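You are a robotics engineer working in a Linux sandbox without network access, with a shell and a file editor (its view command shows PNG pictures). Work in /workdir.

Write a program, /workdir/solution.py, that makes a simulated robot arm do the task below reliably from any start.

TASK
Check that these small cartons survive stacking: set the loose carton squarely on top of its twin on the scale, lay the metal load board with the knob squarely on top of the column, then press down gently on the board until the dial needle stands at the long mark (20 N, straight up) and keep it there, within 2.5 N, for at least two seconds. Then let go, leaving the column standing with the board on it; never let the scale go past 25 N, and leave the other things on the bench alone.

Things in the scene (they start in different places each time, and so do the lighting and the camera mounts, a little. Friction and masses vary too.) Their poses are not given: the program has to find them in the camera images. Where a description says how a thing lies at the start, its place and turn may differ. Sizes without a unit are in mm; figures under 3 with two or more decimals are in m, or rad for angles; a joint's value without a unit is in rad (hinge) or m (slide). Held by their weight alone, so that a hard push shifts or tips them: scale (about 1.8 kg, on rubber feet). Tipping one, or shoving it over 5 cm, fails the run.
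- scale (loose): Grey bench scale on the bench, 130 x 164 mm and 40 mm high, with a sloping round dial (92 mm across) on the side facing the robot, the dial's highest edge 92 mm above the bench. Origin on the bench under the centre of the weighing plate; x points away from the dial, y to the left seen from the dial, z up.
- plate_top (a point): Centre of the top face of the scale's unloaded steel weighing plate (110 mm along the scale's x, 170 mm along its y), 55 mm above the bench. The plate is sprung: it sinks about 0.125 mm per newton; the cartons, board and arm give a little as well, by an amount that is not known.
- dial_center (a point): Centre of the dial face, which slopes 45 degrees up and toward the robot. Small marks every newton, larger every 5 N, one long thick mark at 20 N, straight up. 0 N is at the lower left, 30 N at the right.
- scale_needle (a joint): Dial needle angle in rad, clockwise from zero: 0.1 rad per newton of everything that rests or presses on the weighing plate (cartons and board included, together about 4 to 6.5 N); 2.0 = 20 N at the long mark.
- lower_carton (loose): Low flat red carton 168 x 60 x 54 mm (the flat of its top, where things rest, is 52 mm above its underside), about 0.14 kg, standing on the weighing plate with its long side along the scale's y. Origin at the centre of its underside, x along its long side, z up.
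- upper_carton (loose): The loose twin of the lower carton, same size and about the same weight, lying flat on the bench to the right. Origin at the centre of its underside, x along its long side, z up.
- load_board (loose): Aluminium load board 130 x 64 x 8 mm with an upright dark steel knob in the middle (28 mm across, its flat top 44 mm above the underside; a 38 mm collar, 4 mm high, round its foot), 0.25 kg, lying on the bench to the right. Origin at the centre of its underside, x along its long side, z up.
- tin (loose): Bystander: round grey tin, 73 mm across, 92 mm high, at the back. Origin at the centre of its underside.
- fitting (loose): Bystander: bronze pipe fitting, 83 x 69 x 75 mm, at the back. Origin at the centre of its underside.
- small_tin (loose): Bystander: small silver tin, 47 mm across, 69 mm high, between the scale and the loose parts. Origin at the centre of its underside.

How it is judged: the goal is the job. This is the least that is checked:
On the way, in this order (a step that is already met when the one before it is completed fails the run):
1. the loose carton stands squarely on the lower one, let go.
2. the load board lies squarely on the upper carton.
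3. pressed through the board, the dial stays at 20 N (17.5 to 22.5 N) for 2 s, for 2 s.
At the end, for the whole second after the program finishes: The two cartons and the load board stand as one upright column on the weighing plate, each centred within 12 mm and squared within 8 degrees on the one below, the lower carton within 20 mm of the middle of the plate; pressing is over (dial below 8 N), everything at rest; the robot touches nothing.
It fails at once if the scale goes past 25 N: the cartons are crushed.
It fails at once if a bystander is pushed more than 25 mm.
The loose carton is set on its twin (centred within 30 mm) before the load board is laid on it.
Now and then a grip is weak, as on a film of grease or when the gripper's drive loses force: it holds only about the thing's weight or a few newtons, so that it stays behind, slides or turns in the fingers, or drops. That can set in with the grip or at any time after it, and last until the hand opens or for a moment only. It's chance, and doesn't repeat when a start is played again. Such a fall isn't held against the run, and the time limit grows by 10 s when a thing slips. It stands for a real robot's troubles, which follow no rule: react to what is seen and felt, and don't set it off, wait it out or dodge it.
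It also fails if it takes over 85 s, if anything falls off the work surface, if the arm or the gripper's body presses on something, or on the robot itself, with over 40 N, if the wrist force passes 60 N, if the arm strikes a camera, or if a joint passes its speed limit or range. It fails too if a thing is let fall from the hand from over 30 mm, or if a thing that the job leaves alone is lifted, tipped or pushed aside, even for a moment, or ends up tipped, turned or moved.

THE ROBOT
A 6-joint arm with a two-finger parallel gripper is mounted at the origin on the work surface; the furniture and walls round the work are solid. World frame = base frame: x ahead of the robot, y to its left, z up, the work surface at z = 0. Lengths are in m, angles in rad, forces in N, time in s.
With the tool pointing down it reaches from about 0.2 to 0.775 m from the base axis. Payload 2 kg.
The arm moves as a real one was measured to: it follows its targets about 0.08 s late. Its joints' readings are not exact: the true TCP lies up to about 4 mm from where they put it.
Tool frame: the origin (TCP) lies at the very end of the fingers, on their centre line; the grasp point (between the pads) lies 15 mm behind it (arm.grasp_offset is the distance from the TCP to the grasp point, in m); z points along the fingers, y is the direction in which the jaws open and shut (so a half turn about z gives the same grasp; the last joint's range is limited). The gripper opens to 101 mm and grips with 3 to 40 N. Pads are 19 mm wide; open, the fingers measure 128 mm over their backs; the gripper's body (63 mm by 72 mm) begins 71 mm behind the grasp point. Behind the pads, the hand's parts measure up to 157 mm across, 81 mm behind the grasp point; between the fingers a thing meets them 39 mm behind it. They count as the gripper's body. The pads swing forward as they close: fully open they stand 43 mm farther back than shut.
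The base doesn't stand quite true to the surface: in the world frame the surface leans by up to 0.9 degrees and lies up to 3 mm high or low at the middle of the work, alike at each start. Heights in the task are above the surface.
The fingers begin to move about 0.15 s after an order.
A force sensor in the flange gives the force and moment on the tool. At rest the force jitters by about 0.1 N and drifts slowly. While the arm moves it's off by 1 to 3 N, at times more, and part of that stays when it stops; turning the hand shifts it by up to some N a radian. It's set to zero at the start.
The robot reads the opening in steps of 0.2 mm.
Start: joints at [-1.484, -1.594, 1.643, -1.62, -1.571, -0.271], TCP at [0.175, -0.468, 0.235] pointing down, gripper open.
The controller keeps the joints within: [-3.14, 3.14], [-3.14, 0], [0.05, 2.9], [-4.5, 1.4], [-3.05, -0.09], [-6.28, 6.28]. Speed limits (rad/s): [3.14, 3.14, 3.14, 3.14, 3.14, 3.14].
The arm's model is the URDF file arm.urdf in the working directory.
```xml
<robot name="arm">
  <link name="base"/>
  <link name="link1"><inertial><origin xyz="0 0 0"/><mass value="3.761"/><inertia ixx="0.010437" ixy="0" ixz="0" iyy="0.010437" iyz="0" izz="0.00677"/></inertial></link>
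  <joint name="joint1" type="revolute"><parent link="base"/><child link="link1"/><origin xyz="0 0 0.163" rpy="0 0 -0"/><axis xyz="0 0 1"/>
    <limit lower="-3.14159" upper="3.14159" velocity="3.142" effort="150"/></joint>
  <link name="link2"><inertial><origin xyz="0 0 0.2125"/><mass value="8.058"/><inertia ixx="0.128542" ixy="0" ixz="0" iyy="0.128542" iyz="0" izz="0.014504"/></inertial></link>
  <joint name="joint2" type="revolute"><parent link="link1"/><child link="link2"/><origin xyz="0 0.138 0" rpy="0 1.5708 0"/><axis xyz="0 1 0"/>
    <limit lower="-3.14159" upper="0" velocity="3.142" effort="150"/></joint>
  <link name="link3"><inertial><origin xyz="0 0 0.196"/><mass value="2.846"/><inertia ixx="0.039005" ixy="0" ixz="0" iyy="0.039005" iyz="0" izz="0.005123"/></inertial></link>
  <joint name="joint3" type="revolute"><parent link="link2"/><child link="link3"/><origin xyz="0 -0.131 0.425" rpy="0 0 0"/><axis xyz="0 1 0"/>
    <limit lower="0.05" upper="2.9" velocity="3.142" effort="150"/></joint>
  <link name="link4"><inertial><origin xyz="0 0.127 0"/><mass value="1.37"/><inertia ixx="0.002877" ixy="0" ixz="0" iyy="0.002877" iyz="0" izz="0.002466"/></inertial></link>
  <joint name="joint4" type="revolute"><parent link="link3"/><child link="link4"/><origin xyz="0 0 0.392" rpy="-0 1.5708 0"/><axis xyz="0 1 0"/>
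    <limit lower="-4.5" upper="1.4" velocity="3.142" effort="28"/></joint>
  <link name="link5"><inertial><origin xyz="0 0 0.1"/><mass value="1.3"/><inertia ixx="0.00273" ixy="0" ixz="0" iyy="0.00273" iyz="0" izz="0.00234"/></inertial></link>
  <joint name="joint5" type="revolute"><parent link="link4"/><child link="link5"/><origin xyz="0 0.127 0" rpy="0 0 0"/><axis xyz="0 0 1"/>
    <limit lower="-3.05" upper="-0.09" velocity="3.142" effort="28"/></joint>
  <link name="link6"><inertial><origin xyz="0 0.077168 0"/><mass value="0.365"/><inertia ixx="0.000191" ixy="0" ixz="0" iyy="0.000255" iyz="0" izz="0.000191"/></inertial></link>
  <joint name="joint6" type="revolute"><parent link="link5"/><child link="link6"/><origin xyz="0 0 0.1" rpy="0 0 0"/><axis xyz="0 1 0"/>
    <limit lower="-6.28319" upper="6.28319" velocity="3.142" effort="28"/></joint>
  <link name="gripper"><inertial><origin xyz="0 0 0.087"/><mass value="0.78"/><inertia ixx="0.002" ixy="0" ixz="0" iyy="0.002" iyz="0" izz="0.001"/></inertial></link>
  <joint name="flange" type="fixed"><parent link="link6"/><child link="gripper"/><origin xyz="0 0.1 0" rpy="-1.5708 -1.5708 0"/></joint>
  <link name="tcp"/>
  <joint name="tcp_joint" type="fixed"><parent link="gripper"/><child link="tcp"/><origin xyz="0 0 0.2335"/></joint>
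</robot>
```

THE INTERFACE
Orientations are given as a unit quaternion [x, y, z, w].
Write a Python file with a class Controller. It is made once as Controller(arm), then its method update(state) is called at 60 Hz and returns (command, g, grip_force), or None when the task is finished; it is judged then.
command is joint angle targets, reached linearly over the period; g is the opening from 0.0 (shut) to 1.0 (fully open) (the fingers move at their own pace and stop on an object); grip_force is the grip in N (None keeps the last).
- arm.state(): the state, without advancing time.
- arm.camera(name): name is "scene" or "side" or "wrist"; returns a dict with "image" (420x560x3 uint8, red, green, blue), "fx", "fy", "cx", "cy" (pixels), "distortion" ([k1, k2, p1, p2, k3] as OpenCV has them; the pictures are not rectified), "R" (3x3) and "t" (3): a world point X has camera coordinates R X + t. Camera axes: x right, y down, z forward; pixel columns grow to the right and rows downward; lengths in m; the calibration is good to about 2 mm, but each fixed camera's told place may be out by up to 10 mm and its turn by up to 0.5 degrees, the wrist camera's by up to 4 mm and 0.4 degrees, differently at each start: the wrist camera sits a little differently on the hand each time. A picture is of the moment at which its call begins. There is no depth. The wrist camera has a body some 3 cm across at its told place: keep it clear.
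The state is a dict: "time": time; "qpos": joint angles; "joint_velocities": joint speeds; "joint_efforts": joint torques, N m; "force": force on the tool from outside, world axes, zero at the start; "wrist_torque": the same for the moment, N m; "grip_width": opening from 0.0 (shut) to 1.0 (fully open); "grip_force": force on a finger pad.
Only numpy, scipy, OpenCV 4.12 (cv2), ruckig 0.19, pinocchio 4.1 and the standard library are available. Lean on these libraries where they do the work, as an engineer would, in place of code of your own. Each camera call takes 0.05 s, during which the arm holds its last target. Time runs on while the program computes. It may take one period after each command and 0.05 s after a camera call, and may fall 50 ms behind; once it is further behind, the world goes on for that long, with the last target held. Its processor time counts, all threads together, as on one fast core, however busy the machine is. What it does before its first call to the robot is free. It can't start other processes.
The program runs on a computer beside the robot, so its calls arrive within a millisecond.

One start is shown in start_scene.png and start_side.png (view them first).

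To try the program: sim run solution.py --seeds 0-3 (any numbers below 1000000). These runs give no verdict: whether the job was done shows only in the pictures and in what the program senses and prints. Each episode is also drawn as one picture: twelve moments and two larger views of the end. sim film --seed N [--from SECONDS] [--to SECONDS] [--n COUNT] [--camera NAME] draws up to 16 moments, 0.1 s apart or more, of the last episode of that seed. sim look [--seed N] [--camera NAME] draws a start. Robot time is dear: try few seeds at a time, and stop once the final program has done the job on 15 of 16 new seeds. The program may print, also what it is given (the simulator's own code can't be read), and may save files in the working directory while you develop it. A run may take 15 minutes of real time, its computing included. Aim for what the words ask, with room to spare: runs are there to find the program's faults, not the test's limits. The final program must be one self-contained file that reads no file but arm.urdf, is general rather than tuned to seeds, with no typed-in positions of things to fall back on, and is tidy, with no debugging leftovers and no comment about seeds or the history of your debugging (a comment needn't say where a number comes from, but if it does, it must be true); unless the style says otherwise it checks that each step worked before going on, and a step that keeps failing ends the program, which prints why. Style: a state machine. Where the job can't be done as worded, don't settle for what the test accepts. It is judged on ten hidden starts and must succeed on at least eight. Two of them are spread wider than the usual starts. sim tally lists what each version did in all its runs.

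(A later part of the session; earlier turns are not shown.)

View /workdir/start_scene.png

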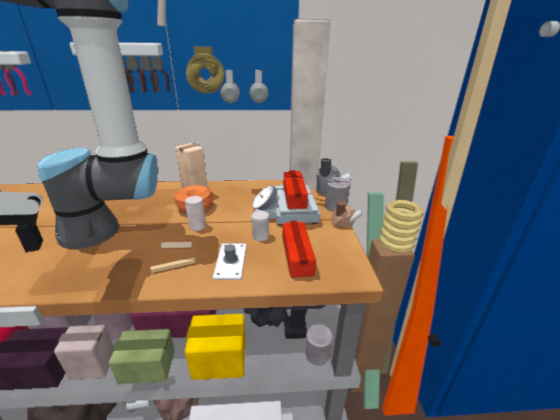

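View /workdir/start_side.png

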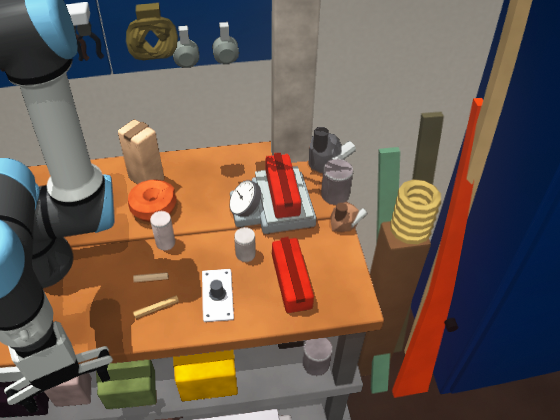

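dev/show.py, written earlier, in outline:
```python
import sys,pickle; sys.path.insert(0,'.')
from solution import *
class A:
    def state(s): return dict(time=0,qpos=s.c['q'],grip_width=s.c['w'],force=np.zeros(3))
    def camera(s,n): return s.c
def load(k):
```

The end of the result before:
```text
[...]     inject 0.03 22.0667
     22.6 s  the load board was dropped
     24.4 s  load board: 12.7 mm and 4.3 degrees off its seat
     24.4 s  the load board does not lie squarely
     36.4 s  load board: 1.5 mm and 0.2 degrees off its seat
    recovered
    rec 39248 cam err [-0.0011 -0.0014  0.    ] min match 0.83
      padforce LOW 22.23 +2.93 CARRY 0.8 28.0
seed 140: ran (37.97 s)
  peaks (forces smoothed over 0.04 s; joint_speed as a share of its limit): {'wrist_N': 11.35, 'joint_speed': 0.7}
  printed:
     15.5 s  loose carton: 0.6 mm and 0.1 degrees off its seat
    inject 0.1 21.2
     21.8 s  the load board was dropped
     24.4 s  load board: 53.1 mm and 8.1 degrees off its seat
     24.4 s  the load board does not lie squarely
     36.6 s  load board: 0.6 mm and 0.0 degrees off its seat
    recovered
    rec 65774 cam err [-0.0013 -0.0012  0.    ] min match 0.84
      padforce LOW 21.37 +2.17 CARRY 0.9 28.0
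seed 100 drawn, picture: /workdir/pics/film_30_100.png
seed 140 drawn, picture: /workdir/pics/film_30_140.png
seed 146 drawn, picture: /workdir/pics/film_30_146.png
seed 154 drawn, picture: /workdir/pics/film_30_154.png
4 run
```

```bash
cd /workdir; python - <<'E'
import sys; sys.path.insert(0,'dev')
from show import *
d,view=load(42472); L=d['log']; F=np.array([l[2][2] for l in L]); j=F.argmax(); 
for l in L[j-24:j+20:3]: print(round(l[0],2),l[1],l[2].round(1),round(l[3]*101,1),round(l[4],1),l[5])
import collections
for k in (42472,13054,48701):
    d,view=load(k); best={}
    for i,n,p,m,fr in d['fits']:
        if i not in best or m>best[i][3]: best[i]=(i,n,p,m,fr)
    d['fits']=list(best.values()); pickle.dump(d,open(f'data/r_{k}b.pkl','wb'))
E
python dev/show.py 13054b 10 24|cut -c1-170; cp m.png m2.png; python dev/show.py 48701b 22 56|cut -c1-170; cp m.png m3.png;  python dev/show.py 42472b 4 40|cut -c1-170; python -c "
import cv2,numpy as np
cv2.imwrite('m4.png',np.vstack([cv2.imread(f'pics/film_26_{s}.png')[675:] for s in (6,141)]))"
```

View /workdir/m4.png

View /workdir/m2.png

View /workdir/m3.png

View /workdir/m.png

```text
12.04 PUT_BACK [-2.5  0.2 -1.7] 59.6 27.7 [ 0.4432 -0.1046  0.0179 -0.4649  0.0004  0.    ]
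12.09 PUT_BACK [-2.8  0.1 -1.2] 59.6 27.7 [ 0.4432 -0.1046  0.0171 -0.4649  0.0004  0.    ]
12.14 PUT_BACK [-2.6 -0.3 -1.6] 59.6 27.7 [ 0.4433 -0.1046  0.0163 -0.4649  0.0003  0.0001]
12.19 PUT_BACK [-3.1 -0.3 -1.4] 59.6 27.7 [ 0.4432 -0.1046  0.0155 -0.4649  0.0003  0.    ]
12.24 PUT_BACK [-2.9 -0.6 -0.9] 59.6 27.7 [ 0.4432 -0.1046  0.0147 -0.4649  0.0003  0.    ]
12.29 PUT_BACK [-2.9 -0.4 -1. ] 59.6 27.7 [ 0.4433 -0.1046  0.0139 -0.4649  0.0003  0.    ]
12.34 PUT_BACK [-2.2 -0.5  0.6] 59.6 27.9 [ 0.4432 -0.1046  0.0131 -0.4649  0.0003  0.    ]
12.39 PUT_BACK [-13.3   4.9  29.5] 59.6 28.2 [ 0.4435 -0.1047  0.0128 -0.4648 -0.0006 -0.0001]
12.44 PUT_BACK [-16.4   6.   37.3] 59.8 25.2 [ 0.4437 -0.1048  0.0127 -0.4648 -0.0015 -0.0002]
12.49 PUT_BACK [-15.9   5.7  36.3] 59.8 25.2 [ 0.4438 -0.1049  0.0127 -0.4647 -0.0021 -0.0003]
12.54 PUT_BACK [-15.8   5.4  35.6] 59.8 25.1 [ 0.4439 -0.1049  0.0128 -0.4647 -0.0023 -0.0003]
12.59 PUT_BACK [-3.  -0.2  0.2] 64.8 0.0 [ 0.4436 -0.1048  0.0121 -0.4648 -0.0013 -0.0001]
12.64 PUT_BACK [-3.1 -0.5  0.1] 71.2 0.0 [ 0.4434 -0.1046  0.0116 -0.4648 -0.0004 -0.    ]
12.69 PUT_BACK [-2.9 -0.8  0.4] 77.4 0.0 [ 0.4434 -0.1046  0.0115 -0.4648 -0.0001 -0.    ]
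12.74 PUT_BACK [-2.6 -0.6 -0.1] 79.9 0.0 [ 0.4434 -0.1046  0.0115 -0.4649 -0.0001 -0.    ]
8 11.8 INSPECT loose carton [ 0.551   0.0801  0.1419  1.8176  0.     -0.    ] held [ 0.0426  0.0089 -0.1122 -3.1359  0.     -0.0001] 0.4 100.9
9 12.5 INSPECT loose carton [0.5633 0.0569 0.1083 1.5772 0.0017 0.0008] held [ 0.0372  0.0057 -0.1457  2.8863  0.0017  0.0008] 0.68 100.9
10 13.4 INSPECT loose carton [0.5635 0.0572 0.1085 1.5767 0.0019 0.0005] held [-0.0019 -0.0006 -0.1456 -3.1357  0.0019  0.0004] 0.66 100.9
11 15.0 INSPECT loose carton [0.5633 0.0573 0.1075 1.5767 0.0023 0.0049] held [ 0.0009 -0.0019 -0.1766 -1.565   0.0023  0.0049] 0.97 100.9
12 21.1 GRIP loose carton [ 0.5634  0.0581  0.1101  1.5777  0.0015 -0.0003] held [ 0.0008 -0.     -0.0075  0.001   0.0014  0.    ] 0.5 59.6
16 24.3 INSPECT load board [ 0.5175  0.0278  0.1592  2.004  -0.0024 -0.0008] held [ 0.0191  0.0668 -0.1442 -0.8239 -0.0024 -0.0008] 0.81 100.9
17 25.5 INSPECT load board [ 0.5196  0.0264  0.1539  2.0038 -0.0011  0.0001] held [-0.0013  0.0021 -0.1495 -1.5709 -0.0011  0.0001] 0.64 100.9
18 27.2 INSPECT load board [0.518  0.0265 0.1588 1.9994 0.0176 0.0717] held [ 0.0014 -0.0001 -0.1746  3.137   0.0176  0.0717] 0.65 100.9
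19 33.8 GRIP load board [0.5177 0.0263 0.1565 1.9988 0.0001 0.0043] held [-0.0006 -0.     -0.018   1.57    0.      0.0044] 0.76 26.7
20 38.0 PUT_BACK load board [ 0.5197  0.0264  0.1537  2.0035 -0.0013  0.0002] held [-0.0014  0.0008 -0.1494 -1.5669 -0.0013  0.0002] 0.64 100.9
21 39.6 PUT_BACK load board [0.518  0.0265 0.159  2.0027 0.0009 0.0673] held [-0.0001 -0.0002 -0.1741 -3.1384  0.001   0.0673] 0.65 100.9
22 46.3 GRIP load board [ 0.5187  0.0268  0.1571  2.0113  0.0001 -0.0153] held [-0.0005 -0.     -0.0171 -1.563   0.     -0.0152] 0.44 26.7
23 49.2 INSPECT load board [ 0.5175  0.0277  0.1592  2.004  -0.0024 -0.0009] held [ 0.0191  0.0669 -0.1442 -0.824  -0.0025 -0.0009] 0.81 100.9
24 50.4 INSPECT load board [ 0.5196  0.0263  0.1541  2.0041 -0.0011  0.0001] held [-0.0013  0.0021 -0.1493 -1.5706 -0.0011  0.0001] 0.64 100.9
25 52.1 INSPECT load board [0.518  0.0264 0.1588 1.9994 0.0184 0.0702] held [ 0.0014 -0.0001 -0.1746  3.137   0.0184  0.0702] 0.65 100.9
4 5.7 FIND_PART loose carton [ 0.4433 -0.1046 -0.0002  2.6767  0.0049 -0.    ] held [-0.0071  0.009  -0.1452 -3.0828  0.0049 -0.    ] 0.93 100.9
6 8.1 GRIP loose carton [ 0.4428 -0.1045 -0.0006  2.6752  0.0009 -0.0003] held [-0.0007 -0.0002 -0.0105  3.1401  0.0005 -0.0002] 0.99 59.8
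7 14.3 PUT_BACK loose carton [ 0.4435 -0.1051 -0.0004  2.6829  0.0054  0.0009] held [ 0.0003 -0.0003 -0.1453 -3.1354  0.0054  0.0009] 0.98 100.9
9 16.7 GRIP loose carton [ 0.4432 -0.105  -0.0005  2.681  -0.0014 -0.0003] held [-0.0004 -0.0002 -0.0101  3.1396 -0.0018 -0.0002] 0.99 59.8
10 17.8 LIFT loose carton [ 0.4432 -0.1051  0.1503  2.6818 -0.0017 -0.    ] held [-0.0004 -0.0002 -0.0101  3.1404 -0.0022 -0.0001] 0.99 59.8
11 21.0 INSPECT loose carton [0.5101 0.055  0.1053 1.7592 0.0051 0.0003] held [ 0.0179 -0.0093 -0.1457 -3.0293  0.0051  0.0003] 0.68 100.9
12 21.7 INSPECT loose carton [ 0.5101  0.055   0.1054  1.7599  0.0032 -0.    ] held [-0.0019 -0.0037 -0.1456 -3.0832  0.0032 -0.    ] 0.7 100.9
13 23.3 INSPECT loose carton [ 0.5102  0.0551  0.1051  1.7582  0.0026 -0.0025] held [ 0.0036 -0.002  -0.1759 -1.5144  0.0027 -0.0025] 0.9 100.9
14 29.4 GRIP loose carton [ 0.5103  0.056   0.1047  1.7519 -0.0193 -0.0004] held [ 0.0008 -0.0001 -0.0106 -0.0062 -0.0194  0.0001] 0.71 59.8
15 30.2 LIFT loose carton [ 0.5106  0.0547  0.1516  1.7559  0.0122 -0.0002] held [-0.0005 -0.0003 -0.0092 -0.0022  0.012   0.0002] 0.91 59.8
16 33.0 SET_DOWN loose carton [ 0.5177  0.0747  0.1519 -1.4939  0.0136 -0.0002] held [-0.0003 -0.0002 -0.0093 -0.005   0.0135  0.0001] 0.95 59.8
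17 36.1 SET_DOWN loose carton [ 0.518   0.0748  0.1057 -1.493   0.0112  0.0007] held [-0.0003 -0.0002 -0.0092 -0.0047  0.0112  0.0001] 0.97 59.8
18 38.3 INSPECT loose carton [0.5176 0.0739 0.1057 1.6514 0.0054 0.0004] held [-0.0004 -0.0005 -0.1453 -3.1371  0.0054  0.0005] 0.97 100.9
```

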